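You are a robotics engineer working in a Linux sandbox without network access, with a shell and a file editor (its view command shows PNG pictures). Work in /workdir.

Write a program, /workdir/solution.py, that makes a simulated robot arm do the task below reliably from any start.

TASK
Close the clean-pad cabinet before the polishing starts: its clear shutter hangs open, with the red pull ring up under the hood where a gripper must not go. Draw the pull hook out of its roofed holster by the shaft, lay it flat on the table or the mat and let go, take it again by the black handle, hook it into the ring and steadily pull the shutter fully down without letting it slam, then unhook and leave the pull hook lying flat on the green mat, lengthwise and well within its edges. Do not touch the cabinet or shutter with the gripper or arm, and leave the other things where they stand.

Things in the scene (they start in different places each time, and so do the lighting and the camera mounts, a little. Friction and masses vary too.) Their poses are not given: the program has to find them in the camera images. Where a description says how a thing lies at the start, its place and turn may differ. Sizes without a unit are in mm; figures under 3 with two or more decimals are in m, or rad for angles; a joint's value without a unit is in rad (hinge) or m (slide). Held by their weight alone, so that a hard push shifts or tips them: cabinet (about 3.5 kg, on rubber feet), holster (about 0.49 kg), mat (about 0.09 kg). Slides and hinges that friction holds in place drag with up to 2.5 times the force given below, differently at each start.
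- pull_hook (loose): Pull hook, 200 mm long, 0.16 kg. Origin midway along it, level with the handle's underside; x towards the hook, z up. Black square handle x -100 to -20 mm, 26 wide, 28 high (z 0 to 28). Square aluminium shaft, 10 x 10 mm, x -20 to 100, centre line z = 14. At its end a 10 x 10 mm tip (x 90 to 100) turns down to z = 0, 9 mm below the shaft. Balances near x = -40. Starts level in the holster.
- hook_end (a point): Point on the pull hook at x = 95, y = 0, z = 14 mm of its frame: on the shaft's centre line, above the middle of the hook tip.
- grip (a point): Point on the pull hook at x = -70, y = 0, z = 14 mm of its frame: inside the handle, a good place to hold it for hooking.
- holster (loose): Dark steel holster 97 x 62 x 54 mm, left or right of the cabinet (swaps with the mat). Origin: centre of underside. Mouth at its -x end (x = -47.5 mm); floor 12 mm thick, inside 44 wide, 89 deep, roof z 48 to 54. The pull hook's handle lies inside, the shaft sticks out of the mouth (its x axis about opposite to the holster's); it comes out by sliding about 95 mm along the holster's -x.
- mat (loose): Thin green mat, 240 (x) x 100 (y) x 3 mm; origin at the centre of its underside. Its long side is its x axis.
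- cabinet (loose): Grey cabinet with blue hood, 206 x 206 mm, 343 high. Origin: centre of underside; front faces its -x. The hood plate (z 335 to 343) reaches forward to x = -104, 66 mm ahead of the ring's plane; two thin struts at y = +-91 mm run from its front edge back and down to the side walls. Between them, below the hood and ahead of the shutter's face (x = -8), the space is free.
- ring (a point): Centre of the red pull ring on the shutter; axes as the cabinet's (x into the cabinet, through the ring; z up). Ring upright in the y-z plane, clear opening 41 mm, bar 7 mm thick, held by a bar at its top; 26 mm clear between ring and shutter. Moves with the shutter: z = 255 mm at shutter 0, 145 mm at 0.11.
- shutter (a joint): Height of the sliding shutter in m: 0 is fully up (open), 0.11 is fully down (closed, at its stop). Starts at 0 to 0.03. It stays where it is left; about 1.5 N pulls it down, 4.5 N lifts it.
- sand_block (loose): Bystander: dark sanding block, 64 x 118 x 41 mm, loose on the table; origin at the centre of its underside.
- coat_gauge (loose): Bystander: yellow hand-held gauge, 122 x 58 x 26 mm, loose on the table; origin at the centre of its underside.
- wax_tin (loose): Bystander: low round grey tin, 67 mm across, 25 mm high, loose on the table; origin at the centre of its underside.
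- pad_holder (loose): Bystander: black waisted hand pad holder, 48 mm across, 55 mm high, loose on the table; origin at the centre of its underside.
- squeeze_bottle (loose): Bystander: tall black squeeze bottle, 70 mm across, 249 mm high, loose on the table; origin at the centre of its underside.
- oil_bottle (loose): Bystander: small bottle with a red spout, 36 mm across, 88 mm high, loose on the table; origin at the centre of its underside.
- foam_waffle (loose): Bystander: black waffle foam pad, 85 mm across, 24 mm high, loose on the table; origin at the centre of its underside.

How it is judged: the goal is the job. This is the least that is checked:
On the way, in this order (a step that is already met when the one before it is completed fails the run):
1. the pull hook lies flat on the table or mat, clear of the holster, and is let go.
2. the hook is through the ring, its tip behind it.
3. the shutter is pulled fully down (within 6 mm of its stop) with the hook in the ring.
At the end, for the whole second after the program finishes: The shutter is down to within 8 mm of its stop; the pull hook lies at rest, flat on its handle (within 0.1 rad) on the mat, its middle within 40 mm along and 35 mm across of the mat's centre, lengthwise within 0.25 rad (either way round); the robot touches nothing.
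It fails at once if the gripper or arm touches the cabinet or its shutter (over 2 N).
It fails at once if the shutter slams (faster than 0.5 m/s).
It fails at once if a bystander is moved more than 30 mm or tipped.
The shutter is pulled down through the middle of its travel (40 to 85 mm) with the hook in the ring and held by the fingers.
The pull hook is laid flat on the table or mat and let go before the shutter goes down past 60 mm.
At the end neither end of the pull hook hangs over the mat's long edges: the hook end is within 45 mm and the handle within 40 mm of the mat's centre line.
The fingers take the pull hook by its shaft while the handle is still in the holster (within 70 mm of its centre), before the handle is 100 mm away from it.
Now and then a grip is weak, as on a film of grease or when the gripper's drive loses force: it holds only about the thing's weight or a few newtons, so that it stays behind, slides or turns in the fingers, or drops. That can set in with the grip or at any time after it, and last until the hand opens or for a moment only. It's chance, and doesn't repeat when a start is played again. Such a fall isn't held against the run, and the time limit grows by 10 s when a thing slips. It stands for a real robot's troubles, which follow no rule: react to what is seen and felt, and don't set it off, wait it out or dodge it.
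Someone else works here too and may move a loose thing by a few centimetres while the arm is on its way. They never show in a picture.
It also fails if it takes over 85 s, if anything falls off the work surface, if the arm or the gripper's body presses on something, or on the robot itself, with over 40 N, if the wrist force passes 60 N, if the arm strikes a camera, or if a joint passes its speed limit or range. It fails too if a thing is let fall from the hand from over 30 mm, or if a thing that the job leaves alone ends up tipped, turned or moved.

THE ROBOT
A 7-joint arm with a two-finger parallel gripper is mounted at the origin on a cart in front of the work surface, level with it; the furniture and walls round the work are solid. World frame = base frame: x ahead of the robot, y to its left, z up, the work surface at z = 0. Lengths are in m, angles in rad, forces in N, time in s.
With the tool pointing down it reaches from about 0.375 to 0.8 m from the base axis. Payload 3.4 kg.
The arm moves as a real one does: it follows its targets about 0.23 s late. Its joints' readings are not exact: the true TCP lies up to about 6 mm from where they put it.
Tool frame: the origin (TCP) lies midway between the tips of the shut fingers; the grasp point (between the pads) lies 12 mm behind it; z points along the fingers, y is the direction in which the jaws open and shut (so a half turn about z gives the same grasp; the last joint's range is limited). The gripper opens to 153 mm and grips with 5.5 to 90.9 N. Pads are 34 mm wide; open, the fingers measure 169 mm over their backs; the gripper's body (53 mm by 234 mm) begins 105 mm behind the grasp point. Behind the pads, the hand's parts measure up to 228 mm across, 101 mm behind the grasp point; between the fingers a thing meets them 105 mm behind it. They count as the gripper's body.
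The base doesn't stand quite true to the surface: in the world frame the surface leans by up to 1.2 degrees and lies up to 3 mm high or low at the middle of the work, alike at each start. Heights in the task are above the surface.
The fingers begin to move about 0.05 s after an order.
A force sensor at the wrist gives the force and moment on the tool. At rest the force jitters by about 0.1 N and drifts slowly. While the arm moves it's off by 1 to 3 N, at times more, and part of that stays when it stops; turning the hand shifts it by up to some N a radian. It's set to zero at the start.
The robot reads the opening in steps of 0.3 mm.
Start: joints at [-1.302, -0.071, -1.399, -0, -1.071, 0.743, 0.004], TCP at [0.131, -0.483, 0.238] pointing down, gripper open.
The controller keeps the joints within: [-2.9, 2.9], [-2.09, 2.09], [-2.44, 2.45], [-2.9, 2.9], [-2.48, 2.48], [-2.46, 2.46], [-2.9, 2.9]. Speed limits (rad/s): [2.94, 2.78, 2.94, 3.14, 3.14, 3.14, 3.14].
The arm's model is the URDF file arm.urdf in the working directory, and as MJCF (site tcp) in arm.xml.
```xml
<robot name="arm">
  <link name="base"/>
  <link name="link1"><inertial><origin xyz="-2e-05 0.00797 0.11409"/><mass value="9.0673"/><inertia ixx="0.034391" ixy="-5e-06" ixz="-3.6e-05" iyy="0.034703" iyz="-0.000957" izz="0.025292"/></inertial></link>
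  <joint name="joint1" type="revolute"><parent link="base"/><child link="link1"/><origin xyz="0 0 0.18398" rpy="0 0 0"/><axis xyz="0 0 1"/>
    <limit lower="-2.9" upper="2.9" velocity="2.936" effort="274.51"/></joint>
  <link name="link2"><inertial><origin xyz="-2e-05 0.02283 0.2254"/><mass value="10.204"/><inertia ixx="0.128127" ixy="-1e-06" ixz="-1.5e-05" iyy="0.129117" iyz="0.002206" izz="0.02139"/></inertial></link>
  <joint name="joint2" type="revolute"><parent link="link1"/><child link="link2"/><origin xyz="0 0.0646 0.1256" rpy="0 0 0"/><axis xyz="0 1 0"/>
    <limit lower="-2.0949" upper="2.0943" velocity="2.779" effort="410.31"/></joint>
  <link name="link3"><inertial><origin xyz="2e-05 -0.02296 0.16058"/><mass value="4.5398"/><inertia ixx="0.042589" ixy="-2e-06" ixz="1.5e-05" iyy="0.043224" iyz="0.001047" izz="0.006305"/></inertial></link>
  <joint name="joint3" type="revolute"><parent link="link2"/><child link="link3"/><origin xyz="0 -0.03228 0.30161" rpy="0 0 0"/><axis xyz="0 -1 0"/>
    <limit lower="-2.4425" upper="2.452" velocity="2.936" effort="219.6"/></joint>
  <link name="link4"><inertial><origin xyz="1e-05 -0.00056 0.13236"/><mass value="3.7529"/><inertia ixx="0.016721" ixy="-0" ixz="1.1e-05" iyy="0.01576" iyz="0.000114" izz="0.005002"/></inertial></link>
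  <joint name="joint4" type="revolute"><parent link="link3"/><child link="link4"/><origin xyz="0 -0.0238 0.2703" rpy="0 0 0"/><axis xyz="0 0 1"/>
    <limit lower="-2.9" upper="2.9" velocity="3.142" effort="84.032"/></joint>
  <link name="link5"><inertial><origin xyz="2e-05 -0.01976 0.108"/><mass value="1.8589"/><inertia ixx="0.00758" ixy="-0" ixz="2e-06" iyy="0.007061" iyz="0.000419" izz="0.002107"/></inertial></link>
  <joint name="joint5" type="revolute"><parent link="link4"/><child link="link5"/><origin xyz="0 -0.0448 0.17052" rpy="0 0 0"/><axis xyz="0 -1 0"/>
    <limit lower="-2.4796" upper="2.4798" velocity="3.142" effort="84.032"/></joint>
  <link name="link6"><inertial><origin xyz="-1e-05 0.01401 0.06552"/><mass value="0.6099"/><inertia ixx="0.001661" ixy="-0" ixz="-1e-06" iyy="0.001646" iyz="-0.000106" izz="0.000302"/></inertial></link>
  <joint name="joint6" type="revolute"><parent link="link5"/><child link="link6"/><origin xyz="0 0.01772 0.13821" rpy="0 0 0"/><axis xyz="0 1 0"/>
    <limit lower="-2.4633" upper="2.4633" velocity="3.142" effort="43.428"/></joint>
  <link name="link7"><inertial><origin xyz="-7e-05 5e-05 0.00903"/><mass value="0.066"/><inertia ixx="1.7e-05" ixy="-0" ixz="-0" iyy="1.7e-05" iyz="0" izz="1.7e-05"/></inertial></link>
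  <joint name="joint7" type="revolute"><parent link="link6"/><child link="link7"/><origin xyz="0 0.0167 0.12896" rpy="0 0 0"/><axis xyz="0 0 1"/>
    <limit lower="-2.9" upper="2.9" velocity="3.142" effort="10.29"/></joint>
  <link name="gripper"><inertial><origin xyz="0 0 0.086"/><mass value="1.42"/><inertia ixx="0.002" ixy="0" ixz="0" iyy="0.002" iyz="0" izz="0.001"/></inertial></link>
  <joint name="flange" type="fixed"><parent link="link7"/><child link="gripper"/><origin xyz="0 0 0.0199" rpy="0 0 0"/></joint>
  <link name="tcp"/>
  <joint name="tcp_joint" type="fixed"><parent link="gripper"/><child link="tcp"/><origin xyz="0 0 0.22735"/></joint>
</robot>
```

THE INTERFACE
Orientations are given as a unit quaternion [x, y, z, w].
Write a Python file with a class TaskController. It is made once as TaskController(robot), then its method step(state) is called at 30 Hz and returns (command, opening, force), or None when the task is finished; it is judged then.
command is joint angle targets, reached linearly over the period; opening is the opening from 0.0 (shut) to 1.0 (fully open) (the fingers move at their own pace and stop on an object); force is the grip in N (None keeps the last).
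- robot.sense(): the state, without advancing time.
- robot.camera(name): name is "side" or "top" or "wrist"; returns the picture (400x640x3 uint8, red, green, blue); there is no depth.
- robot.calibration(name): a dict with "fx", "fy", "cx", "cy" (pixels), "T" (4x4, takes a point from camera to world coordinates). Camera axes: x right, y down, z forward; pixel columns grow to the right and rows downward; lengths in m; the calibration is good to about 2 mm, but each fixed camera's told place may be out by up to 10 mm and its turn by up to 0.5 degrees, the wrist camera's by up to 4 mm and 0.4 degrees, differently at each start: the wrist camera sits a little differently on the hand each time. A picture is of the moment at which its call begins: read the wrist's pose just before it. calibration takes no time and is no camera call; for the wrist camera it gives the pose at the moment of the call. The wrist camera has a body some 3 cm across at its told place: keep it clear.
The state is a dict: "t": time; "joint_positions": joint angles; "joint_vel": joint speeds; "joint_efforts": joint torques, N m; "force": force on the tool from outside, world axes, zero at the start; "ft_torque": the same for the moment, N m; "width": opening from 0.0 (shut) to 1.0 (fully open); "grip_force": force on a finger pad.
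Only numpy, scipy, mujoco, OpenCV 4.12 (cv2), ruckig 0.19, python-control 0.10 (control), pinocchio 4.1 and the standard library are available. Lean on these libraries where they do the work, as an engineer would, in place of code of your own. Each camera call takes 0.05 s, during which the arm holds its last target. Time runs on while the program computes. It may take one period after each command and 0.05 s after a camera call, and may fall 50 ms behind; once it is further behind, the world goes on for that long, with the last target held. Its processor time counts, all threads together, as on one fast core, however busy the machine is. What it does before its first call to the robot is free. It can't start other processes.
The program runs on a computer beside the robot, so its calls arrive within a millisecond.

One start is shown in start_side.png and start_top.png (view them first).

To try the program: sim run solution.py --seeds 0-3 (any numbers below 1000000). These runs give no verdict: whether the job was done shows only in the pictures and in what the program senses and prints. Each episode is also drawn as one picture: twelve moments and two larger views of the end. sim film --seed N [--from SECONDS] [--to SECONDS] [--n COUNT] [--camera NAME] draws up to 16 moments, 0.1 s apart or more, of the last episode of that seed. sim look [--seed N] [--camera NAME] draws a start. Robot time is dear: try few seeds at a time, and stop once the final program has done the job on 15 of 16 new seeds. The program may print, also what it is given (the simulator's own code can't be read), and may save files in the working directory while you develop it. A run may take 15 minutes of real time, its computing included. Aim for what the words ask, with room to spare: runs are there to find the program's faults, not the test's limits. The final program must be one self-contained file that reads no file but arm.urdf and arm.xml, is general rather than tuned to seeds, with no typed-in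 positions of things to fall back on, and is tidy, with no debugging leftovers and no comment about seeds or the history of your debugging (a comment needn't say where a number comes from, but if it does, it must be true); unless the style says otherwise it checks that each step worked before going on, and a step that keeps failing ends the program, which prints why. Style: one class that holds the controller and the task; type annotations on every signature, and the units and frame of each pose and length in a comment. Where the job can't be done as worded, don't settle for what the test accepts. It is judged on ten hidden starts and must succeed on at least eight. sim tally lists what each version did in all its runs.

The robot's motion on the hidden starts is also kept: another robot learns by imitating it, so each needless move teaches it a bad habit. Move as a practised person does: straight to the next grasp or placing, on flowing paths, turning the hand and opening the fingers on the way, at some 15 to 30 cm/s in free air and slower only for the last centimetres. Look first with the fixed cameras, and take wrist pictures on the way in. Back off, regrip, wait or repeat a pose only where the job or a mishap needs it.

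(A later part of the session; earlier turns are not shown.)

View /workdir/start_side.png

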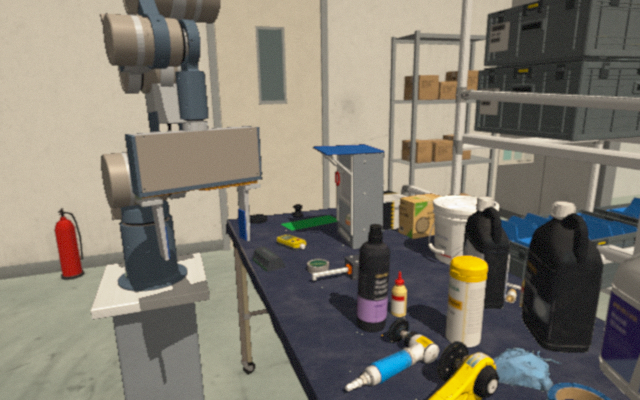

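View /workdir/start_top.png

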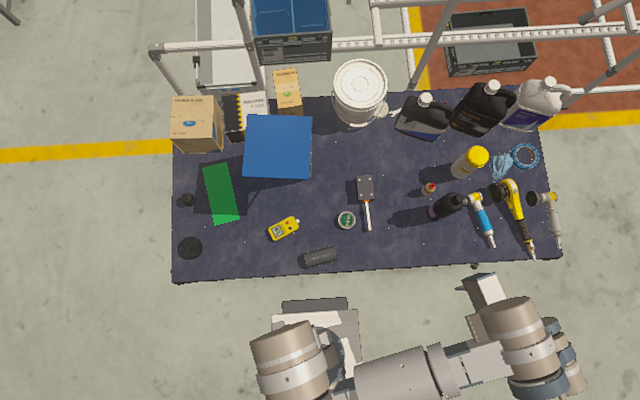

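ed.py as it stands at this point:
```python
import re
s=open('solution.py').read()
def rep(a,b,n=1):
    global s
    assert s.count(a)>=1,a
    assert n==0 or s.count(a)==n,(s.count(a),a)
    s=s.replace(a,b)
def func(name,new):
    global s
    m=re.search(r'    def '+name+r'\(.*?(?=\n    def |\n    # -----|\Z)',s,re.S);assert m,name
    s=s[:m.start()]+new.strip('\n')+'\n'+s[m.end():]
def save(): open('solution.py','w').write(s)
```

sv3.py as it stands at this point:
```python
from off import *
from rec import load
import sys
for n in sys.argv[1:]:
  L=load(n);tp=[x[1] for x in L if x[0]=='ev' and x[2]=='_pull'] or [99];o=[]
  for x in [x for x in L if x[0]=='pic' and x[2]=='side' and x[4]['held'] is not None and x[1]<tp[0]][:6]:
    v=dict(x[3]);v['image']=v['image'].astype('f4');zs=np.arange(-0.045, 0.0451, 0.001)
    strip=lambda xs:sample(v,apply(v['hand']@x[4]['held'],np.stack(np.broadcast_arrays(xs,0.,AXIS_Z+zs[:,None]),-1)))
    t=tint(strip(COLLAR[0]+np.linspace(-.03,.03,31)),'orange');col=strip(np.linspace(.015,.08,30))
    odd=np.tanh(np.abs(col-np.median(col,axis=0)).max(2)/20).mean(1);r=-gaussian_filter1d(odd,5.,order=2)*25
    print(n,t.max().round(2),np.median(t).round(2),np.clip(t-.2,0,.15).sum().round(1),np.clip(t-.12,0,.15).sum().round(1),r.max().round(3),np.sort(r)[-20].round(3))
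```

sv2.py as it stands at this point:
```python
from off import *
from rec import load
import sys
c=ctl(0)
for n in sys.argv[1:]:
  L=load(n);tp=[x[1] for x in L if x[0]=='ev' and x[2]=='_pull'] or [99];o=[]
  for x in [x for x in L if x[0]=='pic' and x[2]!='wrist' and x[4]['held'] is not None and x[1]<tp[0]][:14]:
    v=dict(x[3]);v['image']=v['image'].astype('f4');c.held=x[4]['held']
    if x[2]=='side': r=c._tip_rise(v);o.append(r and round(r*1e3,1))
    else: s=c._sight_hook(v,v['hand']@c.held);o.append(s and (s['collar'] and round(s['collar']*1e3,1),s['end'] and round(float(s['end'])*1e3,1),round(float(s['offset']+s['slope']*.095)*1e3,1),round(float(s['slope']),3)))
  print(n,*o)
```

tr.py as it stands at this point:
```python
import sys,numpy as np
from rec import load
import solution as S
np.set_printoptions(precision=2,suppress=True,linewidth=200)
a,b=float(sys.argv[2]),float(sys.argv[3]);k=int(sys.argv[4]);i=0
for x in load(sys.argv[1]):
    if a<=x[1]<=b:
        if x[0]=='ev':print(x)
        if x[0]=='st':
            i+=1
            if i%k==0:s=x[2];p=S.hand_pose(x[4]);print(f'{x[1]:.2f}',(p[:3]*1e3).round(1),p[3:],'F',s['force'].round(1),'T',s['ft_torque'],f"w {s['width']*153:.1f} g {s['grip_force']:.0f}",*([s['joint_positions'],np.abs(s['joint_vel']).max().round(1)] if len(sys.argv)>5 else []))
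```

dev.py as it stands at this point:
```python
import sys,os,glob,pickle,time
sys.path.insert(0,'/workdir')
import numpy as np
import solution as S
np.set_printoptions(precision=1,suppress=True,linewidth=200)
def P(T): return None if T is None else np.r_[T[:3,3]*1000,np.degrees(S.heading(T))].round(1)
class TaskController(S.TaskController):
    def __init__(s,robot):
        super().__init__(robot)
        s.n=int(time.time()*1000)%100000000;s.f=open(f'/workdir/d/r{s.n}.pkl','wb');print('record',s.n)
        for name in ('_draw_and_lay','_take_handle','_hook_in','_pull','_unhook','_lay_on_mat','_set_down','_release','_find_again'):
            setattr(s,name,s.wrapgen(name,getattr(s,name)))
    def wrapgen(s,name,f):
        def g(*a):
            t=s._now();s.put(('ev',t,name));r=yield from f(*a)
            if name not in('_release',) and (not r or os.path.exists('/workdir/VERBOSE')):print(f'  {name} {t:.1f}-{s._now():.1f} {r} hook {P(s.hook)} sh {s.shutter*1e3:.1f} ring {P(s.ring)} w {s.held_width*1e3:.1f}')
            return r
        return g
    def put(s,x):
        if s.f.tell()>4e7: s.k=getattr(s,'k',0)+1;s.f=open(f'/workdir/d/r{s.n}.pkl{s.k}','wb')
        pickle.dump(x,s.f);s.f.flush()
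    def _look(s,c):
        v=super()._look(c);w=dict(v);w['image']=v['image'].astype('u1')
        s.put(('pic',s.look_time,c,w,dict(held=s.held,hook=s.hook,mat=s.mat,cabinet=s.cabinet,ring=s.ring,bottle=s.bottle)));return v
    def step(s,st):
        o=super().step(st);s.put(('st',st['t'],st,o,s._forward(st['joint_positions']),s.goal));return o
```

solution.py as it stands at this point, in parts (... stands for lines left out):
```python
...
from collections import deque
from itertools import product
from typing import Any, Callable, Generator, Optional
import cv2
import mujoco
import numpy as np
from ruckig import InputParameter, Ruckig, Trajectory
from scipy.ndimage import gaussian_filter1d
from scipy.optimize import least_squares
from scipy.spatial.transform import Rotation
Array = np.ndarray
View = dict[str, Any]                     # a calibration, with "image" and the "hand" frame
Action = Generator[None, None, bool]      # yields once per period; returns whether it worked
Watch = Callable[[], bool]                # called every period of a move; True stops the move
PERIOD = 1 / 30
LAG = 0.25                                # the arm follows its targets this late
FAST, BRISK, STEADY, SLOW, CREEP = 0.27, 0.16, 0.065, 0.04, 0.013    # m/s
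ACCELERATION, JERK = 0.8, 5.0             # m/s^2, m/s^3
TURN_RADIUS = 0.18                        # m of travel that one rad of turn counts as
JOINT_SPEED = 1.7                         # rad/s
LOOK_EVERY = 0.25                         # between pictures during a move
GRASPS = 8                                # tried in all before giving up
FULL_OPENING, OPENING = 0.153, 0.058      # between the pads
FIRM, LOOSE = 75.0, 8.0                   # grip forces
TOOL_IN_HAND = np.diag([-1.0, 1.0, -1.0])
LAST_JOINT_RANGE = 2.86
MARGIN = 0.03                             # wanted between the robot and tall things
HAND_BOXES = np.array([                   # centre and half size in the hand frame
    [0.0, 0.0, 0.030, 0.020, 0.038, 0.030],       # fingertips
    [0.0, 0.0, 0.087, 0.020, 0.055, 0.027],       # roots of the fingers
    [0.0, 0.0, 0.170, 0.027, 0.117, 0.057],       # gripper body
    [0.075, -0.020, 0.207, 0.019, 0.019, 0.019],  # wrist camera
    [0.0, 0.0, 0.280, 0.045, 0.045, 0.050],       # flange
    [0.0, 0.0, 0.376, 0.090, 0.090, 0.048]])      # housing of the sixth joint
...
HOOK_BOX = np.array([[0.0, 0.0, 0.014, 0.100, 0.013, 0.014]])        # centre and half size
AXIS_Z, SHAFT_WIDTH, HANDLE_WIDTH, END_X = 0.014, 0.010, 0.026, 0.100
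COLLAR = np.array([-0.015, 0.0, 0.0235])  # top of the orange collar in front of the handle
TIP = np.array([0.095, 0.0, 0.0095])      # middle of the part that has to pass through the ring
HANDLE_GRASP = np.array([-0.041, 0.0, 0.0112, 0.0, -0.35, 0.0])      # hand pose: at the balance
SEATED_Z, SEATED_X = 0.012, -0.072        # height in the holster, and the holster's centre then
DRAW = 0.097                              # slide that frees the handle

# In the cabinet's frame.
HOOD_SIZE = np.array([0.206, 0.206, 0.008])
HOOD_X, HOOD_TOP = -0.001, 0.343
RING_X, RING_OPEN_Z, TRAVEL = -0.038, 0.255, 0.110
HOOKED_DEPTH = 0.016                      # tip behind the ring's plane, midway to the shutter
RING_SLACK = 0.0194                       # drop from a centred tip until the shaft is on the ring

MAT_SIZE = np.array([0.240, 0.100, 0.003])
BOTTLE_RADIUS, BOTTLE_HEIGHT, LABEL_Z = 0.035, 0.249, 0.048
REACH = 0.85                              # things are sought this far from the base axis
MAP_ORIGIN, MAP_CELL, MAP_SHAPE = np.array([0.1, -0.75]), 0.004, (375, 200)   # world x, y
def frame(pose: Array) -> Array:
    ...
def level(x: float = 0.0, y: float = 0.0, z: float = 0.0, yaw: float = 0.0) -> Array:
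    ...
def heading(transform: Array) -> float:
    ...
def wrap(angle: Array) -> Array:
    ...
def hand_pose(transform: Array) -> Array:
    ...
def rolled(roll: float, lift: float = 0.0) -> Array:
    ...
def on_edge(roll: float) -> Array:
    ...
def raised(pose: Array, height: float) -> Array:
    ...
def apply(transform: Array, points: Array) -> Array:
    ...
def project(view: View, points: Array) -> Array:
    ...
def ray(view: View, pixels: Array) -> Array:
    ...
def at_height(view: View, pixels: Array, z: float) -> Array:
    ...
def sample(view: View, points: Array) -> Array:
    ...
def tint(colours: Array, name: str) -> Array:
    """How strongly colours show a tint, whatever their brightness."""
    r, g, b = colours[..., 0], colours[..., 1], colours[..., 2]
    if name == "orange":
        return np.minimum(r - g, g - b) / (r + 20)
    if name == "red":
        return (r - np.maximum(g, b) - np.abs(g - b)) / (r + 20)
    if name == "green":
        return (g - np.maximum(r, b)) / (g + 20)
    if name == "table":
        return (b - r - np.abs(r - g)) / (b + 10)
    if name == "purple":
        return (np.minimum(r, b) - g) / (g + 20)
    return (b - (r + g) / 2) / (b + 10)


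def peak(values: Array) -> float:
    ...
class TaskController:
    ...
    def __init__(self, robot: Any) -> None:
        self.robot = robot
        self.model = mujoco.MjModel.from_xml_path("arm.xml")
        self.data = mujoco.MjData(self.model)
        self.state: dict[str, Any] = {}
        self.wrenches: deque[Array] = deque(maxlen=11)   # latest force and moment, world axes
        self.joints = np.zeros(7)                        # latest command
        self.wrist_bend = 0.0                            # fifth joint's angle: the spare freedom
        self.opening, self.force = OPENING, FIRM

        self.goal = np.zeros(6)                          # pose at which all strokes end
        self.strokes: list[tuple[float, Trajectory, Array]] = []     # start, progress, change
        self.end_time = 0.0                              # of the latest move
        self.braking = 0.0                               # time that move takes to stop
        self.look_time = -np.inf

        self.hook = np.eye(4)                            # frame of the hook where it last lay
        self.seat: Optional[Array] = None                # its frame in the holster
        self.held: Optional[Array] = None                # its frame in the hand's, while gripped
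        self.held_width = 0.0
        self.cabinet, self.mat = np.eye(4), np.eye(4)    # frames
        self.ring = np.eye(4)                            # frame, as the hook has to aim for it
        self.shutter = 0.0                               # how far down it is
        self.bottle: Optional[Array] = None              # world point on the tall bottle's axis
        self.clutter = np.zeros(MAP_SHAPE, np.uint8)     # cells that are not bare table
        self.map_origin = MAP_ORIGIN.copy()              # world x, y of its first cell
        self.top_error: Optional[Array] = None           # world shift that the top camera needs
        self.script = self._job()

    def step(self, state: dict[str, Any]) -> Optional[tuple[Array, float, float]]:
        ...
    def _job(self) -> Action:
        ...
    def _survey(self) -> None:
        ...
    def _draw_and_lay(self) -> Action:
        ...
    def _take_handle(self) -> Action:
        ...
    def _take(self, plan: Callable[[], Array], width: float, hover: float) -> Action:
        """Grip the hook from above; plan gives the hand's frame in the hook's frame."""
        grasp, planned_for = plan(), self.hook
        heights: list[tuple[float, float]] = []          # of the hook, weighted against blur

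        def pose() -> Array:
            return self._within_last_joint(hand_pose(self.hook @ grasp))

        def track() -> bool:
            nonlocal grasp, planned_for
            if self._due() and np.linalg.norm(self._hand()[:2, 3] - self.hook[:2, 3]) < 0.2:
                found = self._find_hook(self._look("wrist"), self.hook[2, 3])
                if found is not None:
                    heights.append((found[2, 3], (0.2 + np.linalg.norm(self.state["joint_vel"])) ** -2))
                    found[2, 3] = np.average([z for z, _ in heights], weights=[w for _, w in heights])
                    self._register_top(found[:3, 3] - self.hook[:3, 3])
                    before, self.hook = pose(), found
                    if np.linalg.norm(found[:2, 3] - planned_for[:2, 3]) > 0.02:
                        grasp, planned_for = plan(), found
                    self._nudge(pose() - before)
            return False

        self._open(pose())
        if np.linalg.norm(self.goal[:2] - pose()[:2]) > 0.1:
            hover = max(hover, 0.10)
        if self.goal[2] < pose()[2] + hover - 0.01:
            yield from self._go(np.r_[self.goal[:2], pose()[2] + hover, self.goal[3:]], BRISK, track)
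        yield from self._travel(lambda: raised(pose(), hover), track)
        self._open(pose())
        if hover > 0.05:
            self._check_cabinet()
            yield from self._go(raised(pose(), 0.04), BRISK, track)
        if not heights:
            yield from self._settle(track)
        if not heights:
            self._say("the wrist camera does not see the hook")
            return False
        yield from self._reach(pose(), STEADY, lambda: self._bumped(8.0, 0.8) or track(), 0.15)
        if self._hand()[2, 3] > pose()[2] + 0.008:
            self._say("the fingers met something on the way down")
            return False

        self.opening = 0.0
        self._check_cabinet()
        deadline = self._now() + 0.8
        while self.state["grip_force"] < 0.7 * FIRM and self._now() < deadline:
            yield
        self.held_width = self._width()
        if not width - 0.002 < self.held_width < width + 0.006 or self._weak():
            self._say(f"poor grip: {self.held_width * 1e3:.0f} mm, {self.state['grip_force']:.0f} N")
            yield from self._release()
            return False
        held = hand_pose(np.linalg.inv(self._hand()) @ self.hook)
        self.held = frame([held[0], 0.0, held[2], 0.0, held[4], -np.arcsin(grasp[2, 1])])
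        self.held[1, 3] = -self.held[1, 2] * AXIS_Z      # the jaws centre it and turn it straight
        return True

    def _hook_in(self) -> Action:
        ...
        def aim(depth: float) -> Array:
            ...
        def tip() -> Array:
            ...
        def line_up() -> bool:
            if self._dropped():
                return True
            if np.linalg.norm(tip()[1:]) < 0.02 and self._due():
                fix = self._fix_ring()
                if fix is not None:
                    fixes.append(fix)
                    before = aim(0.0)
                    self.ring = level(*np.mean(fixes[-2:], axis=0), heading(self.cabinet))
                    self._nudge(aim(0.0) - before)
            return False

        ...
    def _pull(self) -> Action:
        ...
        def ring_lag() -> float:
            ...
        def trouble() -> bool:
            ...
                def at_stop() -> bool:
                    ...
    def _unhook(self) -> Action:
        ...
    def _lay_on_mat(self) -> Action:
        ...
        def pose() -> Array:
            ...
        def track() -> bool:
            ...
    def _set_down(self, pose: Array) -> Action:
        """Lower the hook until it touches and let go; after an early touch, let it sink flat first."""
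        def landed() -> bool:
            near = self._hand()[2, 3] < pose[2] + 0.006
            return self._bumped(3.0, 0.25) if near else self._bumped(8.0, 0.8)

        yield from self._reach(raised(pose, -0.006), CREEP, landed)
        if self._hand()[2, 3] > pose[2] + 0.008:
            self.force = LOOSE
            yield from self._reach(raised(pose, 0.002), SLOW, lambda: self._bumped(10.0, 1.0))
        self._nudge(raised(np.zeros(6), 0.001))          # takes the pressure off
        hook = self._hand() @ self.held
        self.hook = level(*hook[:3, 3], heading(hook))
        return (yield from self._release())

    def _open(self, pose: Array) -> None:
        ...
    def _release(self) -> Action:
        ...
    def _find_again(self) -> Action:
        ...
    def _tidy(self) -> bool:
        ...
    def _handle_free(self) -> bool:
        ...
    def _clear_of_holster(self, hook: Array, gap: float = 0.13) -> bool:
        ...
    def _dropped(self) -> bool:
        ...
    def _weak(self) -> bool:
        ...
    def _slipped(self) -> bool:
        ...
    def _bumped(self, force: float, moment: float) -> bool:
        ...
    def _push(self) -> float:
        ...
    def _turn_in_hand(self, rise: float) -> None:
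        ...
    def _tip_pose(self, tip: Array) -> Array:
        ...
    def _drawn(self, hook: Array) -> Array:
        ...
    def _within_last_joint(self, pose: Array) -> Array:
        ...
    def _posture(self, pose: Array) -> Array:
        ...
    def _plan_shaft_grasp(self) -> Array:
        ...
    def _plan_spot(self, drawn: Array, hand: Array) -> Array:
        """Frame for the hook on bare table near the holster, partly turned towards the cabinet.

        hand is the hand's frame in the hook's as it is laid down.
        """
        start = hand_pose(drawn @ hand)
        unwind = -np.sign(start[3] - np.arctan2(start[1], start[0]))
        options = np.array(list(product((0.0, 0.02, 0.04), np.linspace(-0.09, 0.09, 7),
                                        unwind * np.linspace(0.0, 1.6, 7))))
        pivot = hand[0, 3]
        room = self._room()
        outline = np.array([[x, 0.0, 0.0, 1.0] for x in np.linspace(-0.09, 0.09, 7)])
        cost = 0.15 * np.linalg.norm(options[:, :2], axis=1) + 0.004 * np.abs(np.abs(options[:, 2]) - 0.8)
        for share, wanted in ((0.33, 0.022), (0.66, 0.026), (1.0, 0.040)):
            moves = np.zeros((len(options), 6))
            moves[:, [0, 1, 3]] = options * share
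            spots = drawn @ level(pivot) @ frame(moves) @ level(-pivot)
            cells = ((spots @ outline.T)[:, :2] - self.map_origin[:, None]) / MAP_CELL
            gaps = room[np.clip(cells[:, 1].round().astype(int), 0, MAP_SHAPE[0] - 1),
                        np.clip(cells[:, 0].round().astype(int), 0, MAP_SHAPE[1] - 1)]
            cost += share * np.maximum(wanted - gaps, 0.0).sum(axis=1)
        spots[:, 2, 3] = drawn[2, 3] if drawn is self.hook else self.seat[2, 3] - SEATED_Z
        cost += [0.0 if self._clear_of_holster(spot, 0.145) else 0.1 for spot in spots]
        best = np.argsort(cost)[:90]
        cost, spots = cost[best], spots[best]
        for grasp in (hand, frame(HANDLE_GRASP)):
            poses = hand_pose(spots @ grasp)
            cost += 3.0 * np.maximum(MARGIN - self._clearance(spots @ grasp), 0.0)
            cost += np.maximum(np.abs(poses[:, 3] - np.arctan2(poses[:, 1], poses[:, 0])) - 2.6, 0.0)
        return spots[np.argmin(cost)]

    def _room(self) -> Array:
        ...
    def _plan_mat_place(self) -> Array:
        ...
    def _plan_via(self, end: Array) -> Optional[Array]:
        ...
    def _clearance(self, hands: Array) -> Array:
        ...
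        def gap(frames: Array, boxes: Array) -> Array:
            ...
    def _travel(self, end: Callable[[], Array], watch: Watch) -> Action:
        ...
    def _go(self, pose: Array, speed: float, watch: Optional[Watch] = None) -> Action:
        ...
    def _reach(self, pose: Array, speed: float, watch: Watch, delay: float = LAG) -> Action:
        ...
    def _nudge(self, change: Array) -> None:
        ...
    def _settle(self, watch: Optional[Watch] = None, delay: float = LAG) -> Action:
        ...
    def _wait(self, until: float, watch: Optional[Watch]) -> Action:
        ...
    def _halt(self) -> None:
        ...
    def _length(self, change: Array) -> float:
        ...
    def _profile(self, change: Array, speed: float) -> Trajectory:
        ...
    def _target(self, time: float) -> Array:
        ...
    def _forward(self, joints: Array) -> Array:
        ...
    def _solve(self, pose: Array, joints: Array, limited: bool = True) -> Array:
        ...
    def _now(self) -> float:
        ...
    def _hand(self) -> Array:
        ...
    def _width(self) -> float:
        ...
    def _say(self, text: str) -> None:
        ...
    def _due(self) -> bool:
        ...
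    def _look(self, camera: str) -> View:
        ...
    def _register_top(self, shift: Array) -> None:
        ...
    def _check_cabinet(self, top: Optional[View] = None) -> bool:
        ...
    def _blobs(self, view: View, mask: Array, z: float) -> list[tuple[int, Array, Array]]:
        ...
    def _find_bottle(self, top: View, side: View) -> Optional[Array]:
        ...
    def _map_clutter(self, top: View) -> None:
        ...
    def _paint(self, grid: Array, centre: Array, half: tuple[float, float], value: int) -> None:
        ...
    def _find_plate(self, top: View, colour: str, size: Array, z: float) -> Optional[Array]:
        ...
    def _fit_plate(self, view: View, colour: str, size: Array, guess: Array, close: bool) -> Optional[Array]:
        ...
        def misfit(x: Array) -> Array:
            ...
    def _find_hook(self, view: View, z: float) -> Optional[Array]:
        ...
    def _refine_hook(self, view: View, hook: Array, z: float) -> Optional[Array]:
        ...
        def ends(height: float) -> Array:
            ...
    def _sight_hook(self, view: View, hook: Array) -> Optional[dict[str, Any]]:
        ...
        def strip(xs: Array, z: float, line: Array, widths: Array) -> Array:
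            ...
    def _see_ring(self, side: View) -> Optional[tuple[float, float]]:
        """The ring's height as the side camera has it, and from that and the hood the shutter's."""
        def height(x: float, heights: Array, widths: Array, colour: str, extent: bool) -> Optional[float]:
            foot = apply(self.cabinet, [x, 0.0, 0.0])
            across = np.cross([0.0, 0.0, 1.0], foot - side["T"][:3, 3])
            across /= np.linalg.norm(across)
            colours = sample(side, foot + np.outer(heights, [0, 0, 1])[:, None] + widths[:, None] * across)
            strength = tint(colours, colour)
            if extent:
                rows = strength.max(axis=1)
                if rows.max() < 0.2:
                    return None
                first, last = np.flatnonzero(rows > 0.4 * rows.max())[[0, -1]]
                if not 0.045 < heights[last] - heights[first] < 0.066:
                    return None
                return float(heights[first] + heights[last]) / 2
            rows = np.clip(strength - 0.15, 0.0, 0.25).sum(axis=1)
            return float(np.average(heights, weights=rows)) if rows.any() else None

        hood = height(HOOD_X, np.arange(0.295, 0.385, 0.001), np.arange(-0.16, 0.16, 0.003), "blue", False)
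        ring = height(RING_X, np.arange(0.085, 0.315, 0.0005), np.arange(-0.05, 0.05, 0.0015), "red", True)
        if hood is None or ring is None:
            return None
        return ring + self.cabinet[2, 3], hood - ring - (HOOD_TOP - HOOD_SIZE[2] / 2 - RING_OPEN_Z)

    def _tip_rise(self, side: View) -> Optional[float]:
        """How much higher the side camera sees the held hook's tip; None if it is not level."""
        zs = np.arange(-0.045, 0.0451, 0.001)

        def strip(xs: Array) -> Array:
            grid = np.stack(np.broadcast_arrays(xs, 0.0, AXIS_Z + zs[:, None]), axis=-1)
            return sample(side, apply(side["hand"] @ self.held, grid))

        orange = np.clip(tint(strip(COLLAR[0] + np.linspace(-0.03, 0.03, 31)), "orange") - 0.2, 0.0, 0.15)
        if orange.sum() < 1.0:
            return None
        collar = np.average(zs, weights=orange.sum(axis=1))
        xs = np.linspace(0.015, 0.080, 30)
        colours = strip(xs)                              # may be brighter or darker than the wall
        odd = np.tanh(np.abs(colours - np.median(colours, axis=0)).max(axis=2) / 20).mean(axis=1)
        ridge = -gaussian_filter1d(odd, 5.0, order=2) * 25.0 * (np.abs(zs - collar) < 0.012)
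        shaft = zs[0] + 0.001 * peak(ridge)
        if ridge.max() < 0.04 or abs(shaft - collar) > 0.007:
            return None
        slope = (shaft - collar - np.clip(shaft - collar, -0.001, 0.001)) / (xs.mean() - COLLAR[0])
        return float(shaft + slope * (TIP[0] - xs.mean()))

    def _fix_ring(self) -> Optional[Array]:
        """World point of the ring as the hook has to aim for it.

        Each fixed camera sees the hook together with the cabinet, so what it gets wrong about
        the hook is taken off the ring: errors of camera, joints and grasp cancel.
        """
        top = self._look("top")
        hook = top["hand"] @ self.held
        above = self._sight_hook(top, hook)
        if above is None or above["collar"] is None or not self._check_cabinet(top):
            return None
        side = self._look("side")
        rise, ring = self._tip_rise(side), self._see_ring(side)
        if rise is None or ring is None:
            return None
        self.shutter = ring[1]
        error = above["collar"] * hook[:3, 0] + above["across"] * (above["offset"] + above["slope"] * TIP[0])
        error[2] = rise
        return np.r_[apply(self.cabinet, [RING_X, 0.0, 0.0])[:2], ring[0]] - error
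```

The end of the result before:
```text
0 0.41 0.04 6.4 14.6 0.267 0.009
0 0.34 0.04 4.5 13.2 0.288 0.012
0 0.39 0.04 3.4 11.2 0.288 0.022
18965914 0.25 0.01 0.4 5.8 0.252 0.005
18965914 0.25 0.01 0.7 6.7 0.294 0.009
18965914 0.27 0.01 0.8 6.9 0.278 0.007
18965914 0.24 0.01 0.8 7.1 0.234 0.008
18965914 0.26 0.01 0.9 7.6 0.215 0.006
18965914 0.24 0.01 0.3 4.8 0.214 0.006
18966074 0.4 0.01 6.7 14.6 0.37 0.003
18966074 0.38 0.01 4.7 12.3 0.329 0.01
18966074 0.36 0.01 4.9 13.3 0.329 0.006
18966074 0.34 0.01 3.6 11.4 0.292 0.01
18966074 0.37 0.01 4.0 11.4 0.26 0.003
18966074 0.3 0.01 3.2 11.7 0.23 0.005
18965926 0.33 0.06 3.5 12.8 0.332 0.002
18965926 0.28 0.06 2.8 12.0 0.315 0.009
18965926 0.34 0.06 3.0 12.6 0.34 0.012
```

```bash
cd /workdir; cat > e7.py <<'E'
from ed import *
rep("np.minimum(r - g, g - b) / (r + 20)","np.minimum(r - g, 2 * (g - b)) / (r + 20)")
rep("if orange.sum() < 1.0:","if orange.sum() < 0.5:")
rep("ridge.max() < 0.04","ridge.max() < 0.07")
rep('''above["slope"] * TIP[0])''','''above["slope"] * 0.06)''')
rep("fixes[-2:], axis=0)","fixes[-3:], axis=0)")
save()
E
python3 e7.py; python3 sv3.py 18965914; python3 sv2.py 0 18965914 18966074 18965926; python3 off.py | cut -c1-40 | grep -c hook;  sim run dev.py --seeds 32-35
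```

```text
18965914 0.41 0.01 12.0 18.7 0.252 0.005
18965914 0.42 0.01 13.3 19.7 0.294 0.009
18965914 0.42 0.01 13.7 20.5 0.278 0.007
18965914 0.41 0.01 14.1 20.6 0.234 0.008
18965914 0.43 0.01 14.4 20.9 0.215 0.006
18965914 0.4 0.01 10.8 17.9 0.214 0.006
0 (1.2, 4.1, -1.9, 0.001) 1.4 (0.6, 3.7, -2.4, -0.005) 1.2 (0.8, -5.3, -2.0, -0.005) 0.6
18965914 (-3.9, -2.2, 9.5, -0.003) 5.3 (-4.4, -2.4, 9.3, 0.005) 5.0 (-5.0, -4.5, 9.3, 0.007) 4.5 (-4.7, -9.0, 9.9, 0.018) 3.0 (-3.9, None, 9.0, 0.003) 1.8 (-3.1, None, 10.2, 0.027) 1.7 (-3.9, -1.7, 9.7, 0.025) 7.3
18966074 (-4.0, -3.0, 22.2, 0.003) 15.9 (-3.4, -1.5, 24.0, 0.005) 18.2 (-3.3, -4.0, 22.9, 0.005) 17.2 (-3.1, -12.3, 23.7, 0.02) 15.9 (-1.3, -19.8, 23.9, 0.013) 15.3 (-2.2, None, 24.5, 0.028) 15.2
18965926 (-0.3, 1.5, 3.1, 0.032) 10.2 (-0.3, 2.5, 2.9, 0.023) 10.0 (0.3, 2.5, 1.1, 0.0) 9.6
36
seed 32: ran (22.43 s)
  peaks (forces smoothed over 0.04 s; joint_speed as a share of its limit): {'wrist_N': 9.22, 'joint_speed': 0.53}
  printed:
    record 19679276
      _set_down 6.6-7.5 True hook [ 409.  -190.8   -1.4  -86.4] sh 4.9 ring [650.3  -6.5 250.1  -4.3] w 10.3
      _draw_and_lay 0.1-7.5 True hook [ 409.  -190.8   -1.4  -86.4] sh 4.9 ring [650.3  -6.5 250.1  -4.3] w 10.3
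      _take_handle 7.5-9.9 True hook [ 407.2 -189.9   -3.4  -84.7] sh 4.9 ring [650.3  -6.5 250.1  -4.3] w 25.5
      _hook_in 9.9-13.9 True hook [ 407.2 -189.9   -3.4  -84.7] sh 4.4 ring [650.6 -29.3 242.4  -4.3] w 25.5
      _pull 13.9-16.2 True hook [ 407.2 -189.9   -3.4  -84.7] sh 110.1 ring [650.6 -29.3 136.7  -4.3] w 25.5
      _unhook 16.2-17.1 True hook [ 407.2 -189.9   -3.4  -84.7] sh 110.1 ring [650.6 -29.3 136.7  -4.3] w 25.5
      _set_down 19.0-20.1 True hook [643.3 246.4   6.9  -0.1] sh 110.1 ring [650.6 -29.3 136.7  -4.3] w 25.5
      _lay_on_mat 17.1-20.1 True hook [643.3 246.4   6.9  -0.1] sh 110.1 ring [650.6 -29.3 136.7  -4.3] w 25.5
      _find_again 20.1-21.0 True hook [643.6 247.6   7.6  -0.6] sh 110.1 ring [650.6 -29.3 136.7  -4.3] w 25.5
    21.1 s: shutter closed, hook on the mat
seed 33: ran (24.02 s)
  peaks (forces smoothed over 0.04 s; joint_speed as a share of its limit): {'wrist_N': 7.91, 'joint_speed': 0.55}
  printed:
    record 19679168
      _set_down 7.3-8.5 True hook [407.9 277.   -1.5  89.8] sh -0.8 ring [643.2  31.8 255.8  -5.9] w 9.7
      _draw_and_lay 0.1-8.5 True hook [407.9 277.   -1.5  89.8] sh -0.8 ring [643.2  31.8 255.8  -5.9] w 9.7
      _take_handle 8.5-10.7 True hook [407.3 275.5  -5.3  89.5] sh -0.8 ring [643.2  31.8 255.8  -5.9] w 25.5
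      _hook_in 10.7-14.9 True hook [407.3 275.5  -5.3  89.5] sh -0.4 ring [647.6  23.5 244.8  -5.9] w 25.5
      _pull 14.9-17.4 True hook [407.3 275.5  -5.3  89.5] sh 107.3 ring [647.6  23.5 137.1  -5.9] w 25.5
      _unhook 17.4-18.4 True hook [407.3 275.5  -5.3  89.5] sh 107.3 ring [647.6  23.5 137.1  -5.9] w 25.5
      _set_down 20.3-21.6 True hook [ 609.  -268.8   -7.3  -11.5] sh 107.3 ring [647.6  23.5 137.1  -5.9] w 25.5
      _lay_on_mat 18.4-21.6 True hook [ 609.  -268.8   -7.3  -11.5] sh 107.3 ring [647.6  23.5 137.1  -5.9] w 25.5
      _find_again 21.6-22.6 True hook [ 610.1 -268.6   -2.8  -12.3] sh 107.3 ring [647.6  23.5 137.1  -5.9] w 25.5
    22.7 s: shutter closed, hook on the mat
seed 34: ran (23.55 s)
  peaks (forces smoothed over 0.04 s; joint_speed as a share of its limit): {'wrist_N': 11.03, 'joint_speed': 0.55}
  printed:
    record 19679103
      _set_down 7.3-8.5 True hook [ 408.8 -276.4   -1.3  -94.3] sh 2.0 ring [637.5 -59.2 253.    3.3] w 11.4
      _draw_and_lay 0.1-8.5 True hook [ 408.8 -276.4   -1.3  -94.3] sh 2.0 ring [637.5 -59.2 253.    3.3] w 11.4
      _take_handle 8.5-10.9 True hook [ 409.5 -276.4   -4.1  -93.9] sh 2.0 ring [637.5 -59.2 253.    3.3] w 25.5
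      _hook_in 10.9-15.1 True hook [ 409.5 -276.4   -4.1  -93.9] sh 1.8 ring [640.  -57.2 246.    3.3] w 25.5
      _pull 15.1-17.6 True hook [ 409.5 -276.4   -4.1  -93.9] sh 107.9 ring [640.  -57.2 139.8   3.3] w 25.5
      _unhook 17.6-18.5 True hook [ 409.5 -276.4   -4.1  -93.9] sh 107.9 ring [640.  -57.2 139.8   3.3] w 25.5
      _set_down 20.4-21.2 True hook [628.6 221.4   6.9   3.2] sh 107.9 ring [640.  -57.2 139.8   3.3] w 25.5
      _lay_on_mat 18.5-21.2 True hook [628.6 221.4   6.9   3.2] sh 107.9 ring [640.  -57.2 139.8   3.3] w 25.5
      _find_again 21.2-22.1 True hook [628.7 222.3   4.1   3.4] sh 107.9 ring [640.  -57.2 139.8   3.3] w 25.5
    22.2 s: shutter closed, hook on the mat
seed 35: ran (25.28 s)
  peaks (forces smoothed over 0.04 s; joint_speed as a share of its limit): {'wrist_N': 9.61, 'joint_speed': 0.55}; upsets: ['cabinet was moved 22 mm at 14.1 s']
  printed:
    record 19678953
      _set_down 6.0-6.5 True hook [ 341.  -465.5    0.6 -117.1] sh 16.1 ring [ 589.8 -107.   238.9   10.1] w 11.4
      _draw_and_lay 0.1-6.5 True hook [ 341.  -465.5    0.6 -117.1] sh 16.1 ring [ 589.8 -107.   238.9   10.1] w 11.4
      _take_handle 6.5-10.4 True hook [ 336.8 -468.5   -9.9 -113.3] sh 16.1 ring [ 589.8 -107.   238.9   10.1] w 25.5
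    14.3 s: the tip met the ring
      _hook_in 10.4-16.8 True hook [ 336.8 -468.5   -9.9 -113.3] sh 15.7 ring [ 590.9 -133.9  227.6   10.1] w 25.5
      _pull 16.8-19.1 True hook [ 336.8 -468.5   -9.9 -113.3] sh 107.9 ring [ 590.9 -133.9  135.4   10.1] w 25.5
      _unhook 19.1-20.0 True hook [ 336.8 -468.5   -9.9 -113.3] sh 107.9 ring [ 590.9 -133.9  135.4   10.1] w 25.5
      _set_down 22.2-23.0 True hook [574.6 207.1   4.   -8.3] sh 107.9 ring [ 590.9 -133.9  135.4   10.1] w 25.5
      _lay_on_mat 20.0-23.0 True hook [574.6 207.1   4.   -8.3] sh 107.9 ring [ 590.9 -133.9  135.4   10.1] w 25.5
      _find_again 23.0-23.9 True hook [574.9 206.7   0.8  -8. ] sh 107.9 ring [ 590.9 -133.9  135.4   10.1] w 25.5
    24.0 s: shutter closed, hook on the mat
seed 32 drawn, picture: /workdir/pics/film_47_32.png
seed 33 drawn, picture: /workdir/pics/film_47_33.png
seed 34 drawn, picture: /workdir/pics/film_47_34.png
seed 35 drawn, picture: /workdir/pics/film_47_35.png
4 run
```

```bash
cd /workdir; sim film --seed 35 --from 2 --to 13 --n 16 --camera top; python3 tr.py 19678953 5.8 11.5 6 q
```

```text
picture: /workdir/pics/part_0_35.png
('ev', 6.0333, '_set_down')
6.03 [ 314.2 -503.4   15. ] [-2.2   0.48  0.16] F [-4.  -0.6 -3.4] T [-0.65  1.03  0.11] w 11.4 g 75 [-1.39  0.55 -1.24  0.46 -1.07  0.51  0.8 ] 1.2
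6.23 [ 315.5 -517.1   14.5] [-2.09  0.49  0.08] F [-3.2 -1.3 -3.4] T [-0.91  0.77  0.04] w 11.1 g 75 [-1.34  0.73 -0.99  0.39 -1.07  0.66  0.78] 1.2
('ev', 6.4, '_release')
6.43 [ 317.9 -527.4   12.9] [-2.02  0.5   0.03] F [-2.6 -2.5 -3.1] T [-1.08  0.57 -0.  ] w 11.1 g 75 [-1.3   0.85 -0.81  0.35 -1.07  0.76  0.76] 0.5
('ev', 6.5333, '_take_handle')
6.68 [ 316.2 -523.9   12.8] [-2.03  0.5   0.02] F [-2.9 -1.7 -2.6] T [-0.65  0.48  0.06] w 52.2 g 0 [-1.3   0.85 -0.82  0.35 -1.07  0.76  0.76] 0.2
6.93 [ 316.9 -526.    22.7] [-2.03  0.5   0.03] F [-2.4 -1.7 -2.3] T [-0.67  0.47  0.03] w 58.1 g 0 [-1.31  0.83 -0.83  0.36 -1.07  0.76  0.76] 0.1
7.13 [ 317.1 -526.5   47. ] [-2.03  0.5   0.03] F [-2.5 -2.2 -1.6] T [-0.67  0.46  0.03] w 58.1 g 0 [-1.31  0.81 -0.81  0.36 -1.07  0.8   0.77] 0.2
7.38 [ 312.2 -530.3   80.1] [-1.99  0.49  0.03] F [-2.8 -2.  -1.5] T [-0.71  0.45  0.03] w 58.1 g 0 [-1.31  0.79 -0.76  0.35 -1.07  0.87  0.76] 0.2
7.63 [ 298.9 -528.9  105.6] [-1.98  0.43  0.03] F [-2.1 -3.6 -2.5] T [-0.78  0.34 -0.04] w 58.1 g 0 [-1.3   0.7  -0.83  0.31 -1.07  0.86  0.75] 0.9
7.88 [ 267.1 -502.9  133.2] [-1.98  0.25  0.02] F [-1.3 -1.2 -1.1] T [-0.43  0.21 -0.01] w 58.1 g 0 [-1.24  0.39 -1.13  0.19 -1.07  0.73  0.77] 1.4
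8.13 [ 231.9 -472.7  159.6] [-1.98  0.03  0.01] F [-2.6  1.1  0.7] T [0.07 0.21 0.01] w 58.1 g 0 [-1.14  0.05 -1.43  0.03 -1.07  0.6   0.85] 1.0
8.38 [ 241.2 -455.   157.8] [-1.98 -0.13  0.  ] F [-2.3  1.9  0. ] T [0.3  0.04 0.02] w 58.1 g 0 [-0.97 -0.1  -1.59 -0.11 -1.07  0.5   1.  ] 0.7
8.63 [ 289.7 -445.1  134.3] [-1.99 -0.24  0.  ] F [-1.2  1.7 -0.5] T [ 0.35 -0.1   0.02] w 58.1 g 0 [-0.78 -0.07 -1.63 -0.23 -1.07  0.42  1.21] 0.9
8.88 [ 335.9 -433.8  107.2] [-1.98 -0.32 -0.  ] F [-0.7  2.  -0.2] T [ 0.52 -0.22  0.04] w 58.1 g 0 [-0.62  0.01 -1.63 -0.32 -1.07  0.37  1.39] 0.5
9.13 [ 351.2 -431.7   74.9] [-1.98 -0.35  0.  ] F [-0.4  2.9  0.6] T [ 0.53 -0.21  0.05] w 58.1 g 0 [-0.58  0.07 -1.64 -0.35 -1.07  0.31  1.46] 0.3
9.38 [ 350.7 -431.1   44.1] [-1.98 -0.35 -0.  ] F [-1.2  2.5 -0. ] T [ 0.59 -0.16  0.01] w 58.1 g 0 [-0.58  0.12 -1.66 -0.36 -1.07  0.25  1.49] 0.2
9.63 [ 352.9 -431.6   26.4] [-1.98 -0.35  0.  ] F [-0.9  2.3  0.3] T [ 0.55 -0.17  0.02] w 58.1 g 0 [-0.57  0.14 -1.67 -0.36 -1.07  0.21  1.5 ] 0.1
9.88 [ 352.8 -431.     9. ] [-1.98 -0.35 -0.  ] F [-1.1  2.6  0.2] T [ 0.55 -0.19  0.01] w 58.1 g 0 [-0.57  0.17 -1.68 -0.36 -1.07  0.18  1.51] 0.1
10.13 [ 352.8 -430.8    2.2] [-1.98 -0.35 -0.  ] F [-0.6  2.4  0.4] T [ 0.54 -0.17  0.02] w 58.1 g 0 [-0.57  0.18 -1.68 -0.37 -1.07  0.17  1.52] 0.0
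10.33 [ 353.3 -431.1    2. ] [-1.98 -0.35  0.  ] F [-0.5  2.4  0.5] T [ 0.54 -0.15  0.02] w 26.7 g 0 [-0.57  0.18 -1.68 -0.37 -1.07  0.17  1.52] 0.0
('ev', 10.3667, '_hook_in')
10.58 [ 353.3 -431.1    2. ] [-1.98 -0.35  0.  ] F [-1.3  3.8  4.1] T [ 0.62  0.08 -0.07] w 25.5 g 75 [-0.57  0.18 -1.68 -0.37 -1.07  0.17  1.52] 0.0
10.83 [ 351.8 -429.8   15. ] [-1.97 -0.35 -0.  ] F [-0.6  2.4 -2.9] T [ 0.72 -0.27  0.03] w 25.5 g 75 [-0.57  0.16 -1.68 -0.36 -1.07  0.2   1.51] 0.2
11.08 [ 354.3 -430.9   62.3] [-1.97 -0.35  0.  ] F [-0.4  2.1 -0.8] T [ 0.61 -0.25  0.04] w 25.5 g 75 [-0.57  0.09 -1.65 -0.35 -1.07  0.28  1.46] 0.3
11.33 [ 346.7 -412.9  101.2] [-1.82 -0.35  0.01] F [0.4 2.7 0.3] T [ 0.66 -0.16  0.04] w 25.5 g 75 [-0.56 -0.08 -1.74 -0.34 -1.07  0.3   1.3 ] 1.0
```

View /workdir/pics/part_0_35.png

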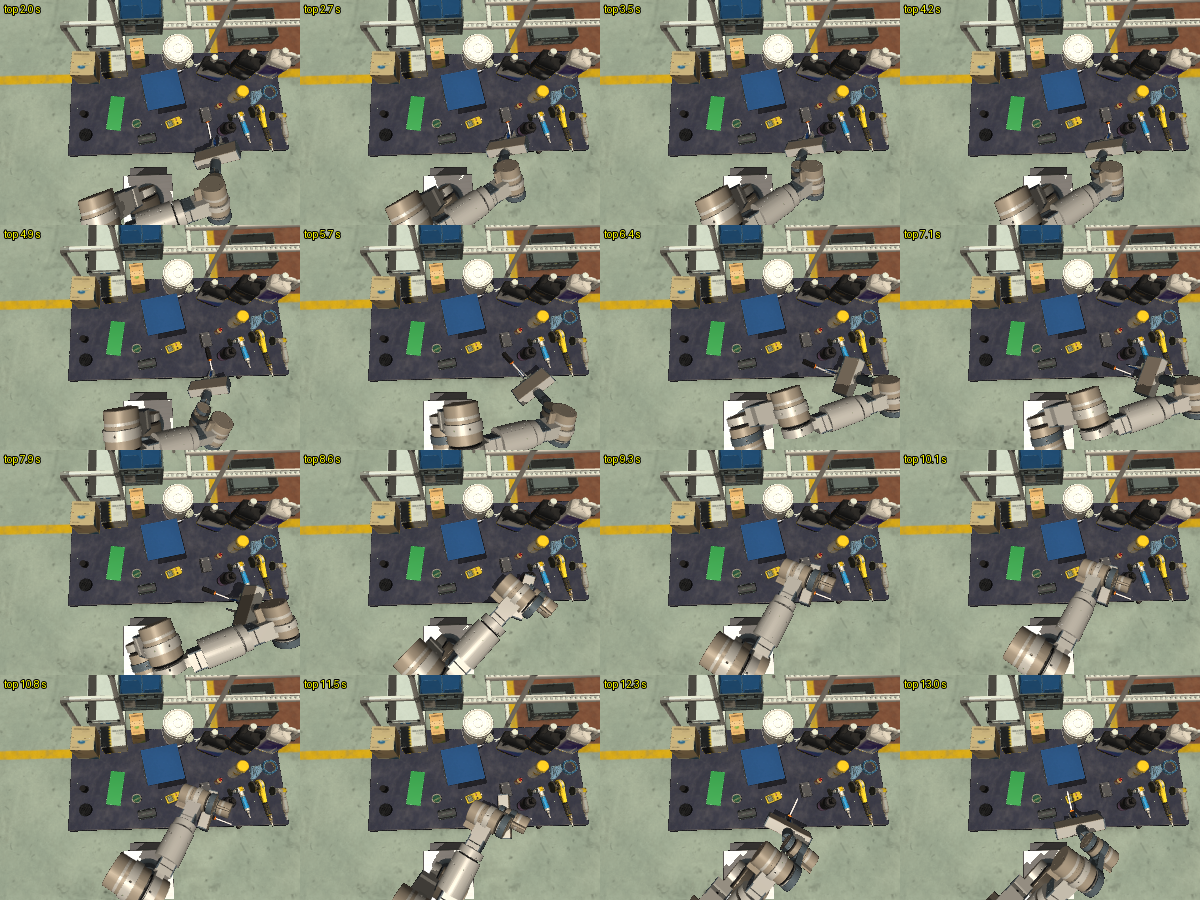

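```bash
cd /workdir; cat > e8.py <<'E'
from ed import *
rep('''            near = self._hand()[2, 3] < pose[2] + 0.006
''','''            near = self._hand()[2, 3] < pose[2] + 0.006 and np.abs(self.state["joint_vel"]).max() < 0.3
''')
rep('''        self.hook = level(*hook[:3, 3], heading(hook))
''','''        lowest = hook[2, 3] - abs(hook[2, 1]) * HANDLE_WIDTH / 2
        self.hook, self.laid_z = level(*hook[:2, 3], lowest, heading(hook)), lowest
''')
rep('''        self.seat: Optional''','''        self.laid_z: Optional[float] = None              # its height by touch, until it is taken
        self.seat: Optional''')
rep('''        heights: list[tuple[float, float]] = []          # of the hook, weighted against blur
''','''        seen = False
        heights = [] if self.laid_z is None else [(self.laid_z, 8.0)]    # with weights
        self.laid_z = None
''')
rep("nonlocal grasp, planned_for\n","nonlocal grasp, planned_for, seen\n")
rep("before, self.hook = pose(), found","before, self.hook, seen = pose(), found, True")
rep("if not heights:","if not seen:",2)
rep('''                    heights.append((found[2, 3], (0.2 + np.linalg.norm(self.state["joint_vel"])) ** -2))
''','''                    blur = 0.2 + np.linalg.norm(self.state["joint_vel"])
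                    heights.append((found[2, 3], blur ** -2))
''')
rep('''        for grasp in (hand, frame(HANDLE_GRASP)):
            poses = hand_pose(spots @ grasp)
            cost += 3.0 * np.maximum(MARGIN - self._clearance(spots @ grasp), 0.0)
''','''        laying = hand_pose(spots @ hand)
        for poses in ((self.goal + laying) / 2, laying, hand_pose(spots @ frame(HANDLE_GRASP))):
            cost += 3.0 * np.maximum(MARGIN - self._clearance(frame(poses)), 0.0)
''')
rep("np.argsort(cost)[:90]","np.argsort(cost)[:70]")
rep("hood - ring - (HOOD_TOP - HOOD_SIZE[2] / 2 - RING_OPEN_Z)","hood - ring - (HOOD_SEEN_Z - RING_OPEN_Z)")
rep("RING_X, RING_OPEN_Z,","HOOD_SEEN_Z = 0.3375                      # on which the side camera's picture of it is centred\nRING_X, RING_OPEN_Z,")
save()
E
python3 e8.py; rm VERBOSE; python3 - <<'E'
s=open('/workdir/dev.py').read()
s=s.replace("if name not in('_release',) and (not r or","if name not in('_release',) and (not r or name in('_pull','_find_again') or")
open('/workdir/dev.py','w').write(s)
E
rm d/r1*; sim run dev.py --seeds 100-107
```

```text
seed 100: ran (21.97 s)
  peaks (forces smoothed over 0.04 s; joint_speed as a share of its limit): {'wrist_N': 7.83, 'joint_speed': 0.53}
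  printed:
    record 19928598
      _pull 14.0-16.4 True hook [ 367.1 -267.4    0.7  -93.1] sh 110.4 ring [590.   67.3 146.7 -10.3] w 25.2
      _find_again 19.7-20.5 True hook [542.8 318.5   5.7  -6. ] sh 110.4 ring [590.   67.3 146.7 -10.3] w 25.2
    20.7 s: shutter closed, hook on the mat
seed 101: ran (22.95 s)
  peaks (forces smoothed over 0.04 s; joint_speed as a share of its limit): {'wrist_N': 19.99, 'joint_speed': 0.5}
  printed:
    record 19928721
      _pull 14.8-17.3 True hook [373.6 298.7   2.4  99.7] sh 110.6 ring [604.9  16.6 139.6   2.1] w 25.5
      _find_again 20.6-21.5 True hook [ 516.3 -202.2   -3.9    3.4] sh 110.6 ring [604.9  16.6 139.6   2.1] w 25.5
    21.6 s: shutter closed, hook on the mat
seed 102: ran (24.42 s)
  peaks (forces smoothed over 0.04 s; joint_speed as a share of its limit): {'wrist_N': 44.04, 'joint_speed': 0.51}
  printed:
    record 19928581
      _pull 15.3-17.9 True hook [423.2 272.1  -8.8  91.3] sh 111.7 ring [624.2  66.3 131.4  -4.4] w 25.5
      _find_again 22.0-23.0 True hook [ 606.4 -210.2   -6.4   -9.4] sh 111.7 ring [624.2  66.3 131.4  -4.4] w 25.5
    23.1 s: shutter closed, hook on the mat
seed 103: ran (27.75 s)
  peaks (forces smoothed over 0.04 s; joint_speed as a share of its limit): {'wrist_N': 9.66, 'joint_speed': 0.55}
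  printed:
    record 19928584
    5.9 s: the hook slid by -14 mm
      _draw_and_lay 0.1-6.8 False hook [ 429.2 -245.8   -4.5 -145.1] sh 3.4 ring [625.7  -5.5 251.6   8.3] w 10.0
      _find_again 6.8-7.8 True hook [ 435.1 -243.3  -20.8 -144.6] sh 3.4 ring [625.7  -5.5 251.6   8.3] w 10.0
      _pull 19.0-21.4 True hook [ 405.4 -245.9   -8.2  -83.4] sh 112.6 ring [623.6 -28.3 129.9   8.3] w 25.5
      _find_again 25.4-26.3 True hook [606.9 283.1   3.9   4.5] sh 112.6 ring [623.6 -28.3 129.9   8.3] w 25.5
    26.4 s: shutter closed, hook on the mat
seed 104: ran (21.82 s)
  peaks (forces smoothed over 0.04 s; joint_speed as a share of its limit): {'wrist_N': 8.69, 'joint_speed': 0.53}
  printed:
    record 20003935
      _pull 13.4-15.8 True hook [ 416.6 -270.8   -5.8  -91.7] sh 108.6 ring [654.6  -8.5 140.4  -8.1] w 25.5
      _find_again 19.5-20.4 True hook [608.4 272.5   5.5   0. ] sh 108.6 ring [654.6  -8.5 140.4  -8.1] w 25.5
    20.5 s: shutter closed, hook on the mat
seed 105: ran (39.95 s)
  peaks (forces smoothed over 0.04 s; joint_speed as a share of its limit): {'wrist_N': 7.25, 'joint_speed': 0.54}; upsets: ['cabinet was moved 29 mm at 16.7 s']
  printed:
    record 20014135
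    17.9 s: the shutter stayed at 92 mm
      _pull 15.0-17.9 False hook [438.9 216.3  -1.4  89.1] sh 91.9 ring [659.2   9.  155.5  -0.5] w 25.5
      _find_again 22.3-25.5 True hook [ 605.1 -313.7   -2.7    3.4] sh 91.9 ring [659.2   9.  155.5  -0.5] w 25.5
      _pull 33.2-34.1 True hook [ 603.1 -320.1   -3.7    5.2] sh 111.1 ring [662.9  37.3 142.4  -0.2] w 25.5
      _find_again 37.6-38.5 True hook [ 600.7 -321.7   -4.     6.1] sh 111.1 ring [662.9  37.3 142.4  -0.2] w 25.5
    38.6 s: shutter closed, hook on the mat
seed 106: ran (21.9 s)
  peaks (forces smoothed over 0.04 s; joint_speed as a share of its limit): {'wrist_N': 8.97, 'joint_speed': 0.53}
  printed:
    record 20046965
      _pull 13.4-16.0 True hook [ 426.2 -227.1   -4.3  -95.3] sh 108.2 ring [665.3 -16.1 145.6  -0.9] w 25.5
      _find_again 19.6-20.4 True hook [597.3 288.3   6.5 -10.5] sh 108.2 ring [665.3 -16.1 145.6  -0.9] w 25.5
    20.6 s: shutter closed, hook on the mat
seed 107: ran (23.13 s)
  peaks (forces smoothed over 0.04 s; joint_speed as a share of its limit): {'wrist_N': 17.98, 'joint_speed': 0.49}
  printed:
    record 20079802
      _pull 14.8-17.1 True hook [431.3 259.1  -3.6  98.3] sh 111.1 ring [669.1  -3.4 131.1   5.3] w 25.5
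      _find_again 20.8-21.7 True hook [ 622.2 -282.3   -4.8   -7.1] sh 111.1 ring [669.1  -3.4 131.1   5.3] w 25.5
    21.8 s: shutter closed, hook on the mat
seed 100 drawn, picture: /workdir/pics/film_55_100.png
seed 101 drawn, picture: /workdir/pics/film_55_101.png
seed 102 drawn, picture: /workdir/pics/film_55_102.png
seed 103 drawn, picture: /workdir/pics/film_55_103.png
seed 104 drawn, picture: /workdir/pics/film_55_104.png
seed 105 drawn, picture: /workdir/pics/film_55_105.png
seed 106 drawn, picture: /workdir/pics/film_55_106.png
seed 107 drawn, picture: /workdir/pics/film_55_107.png
8 run
```

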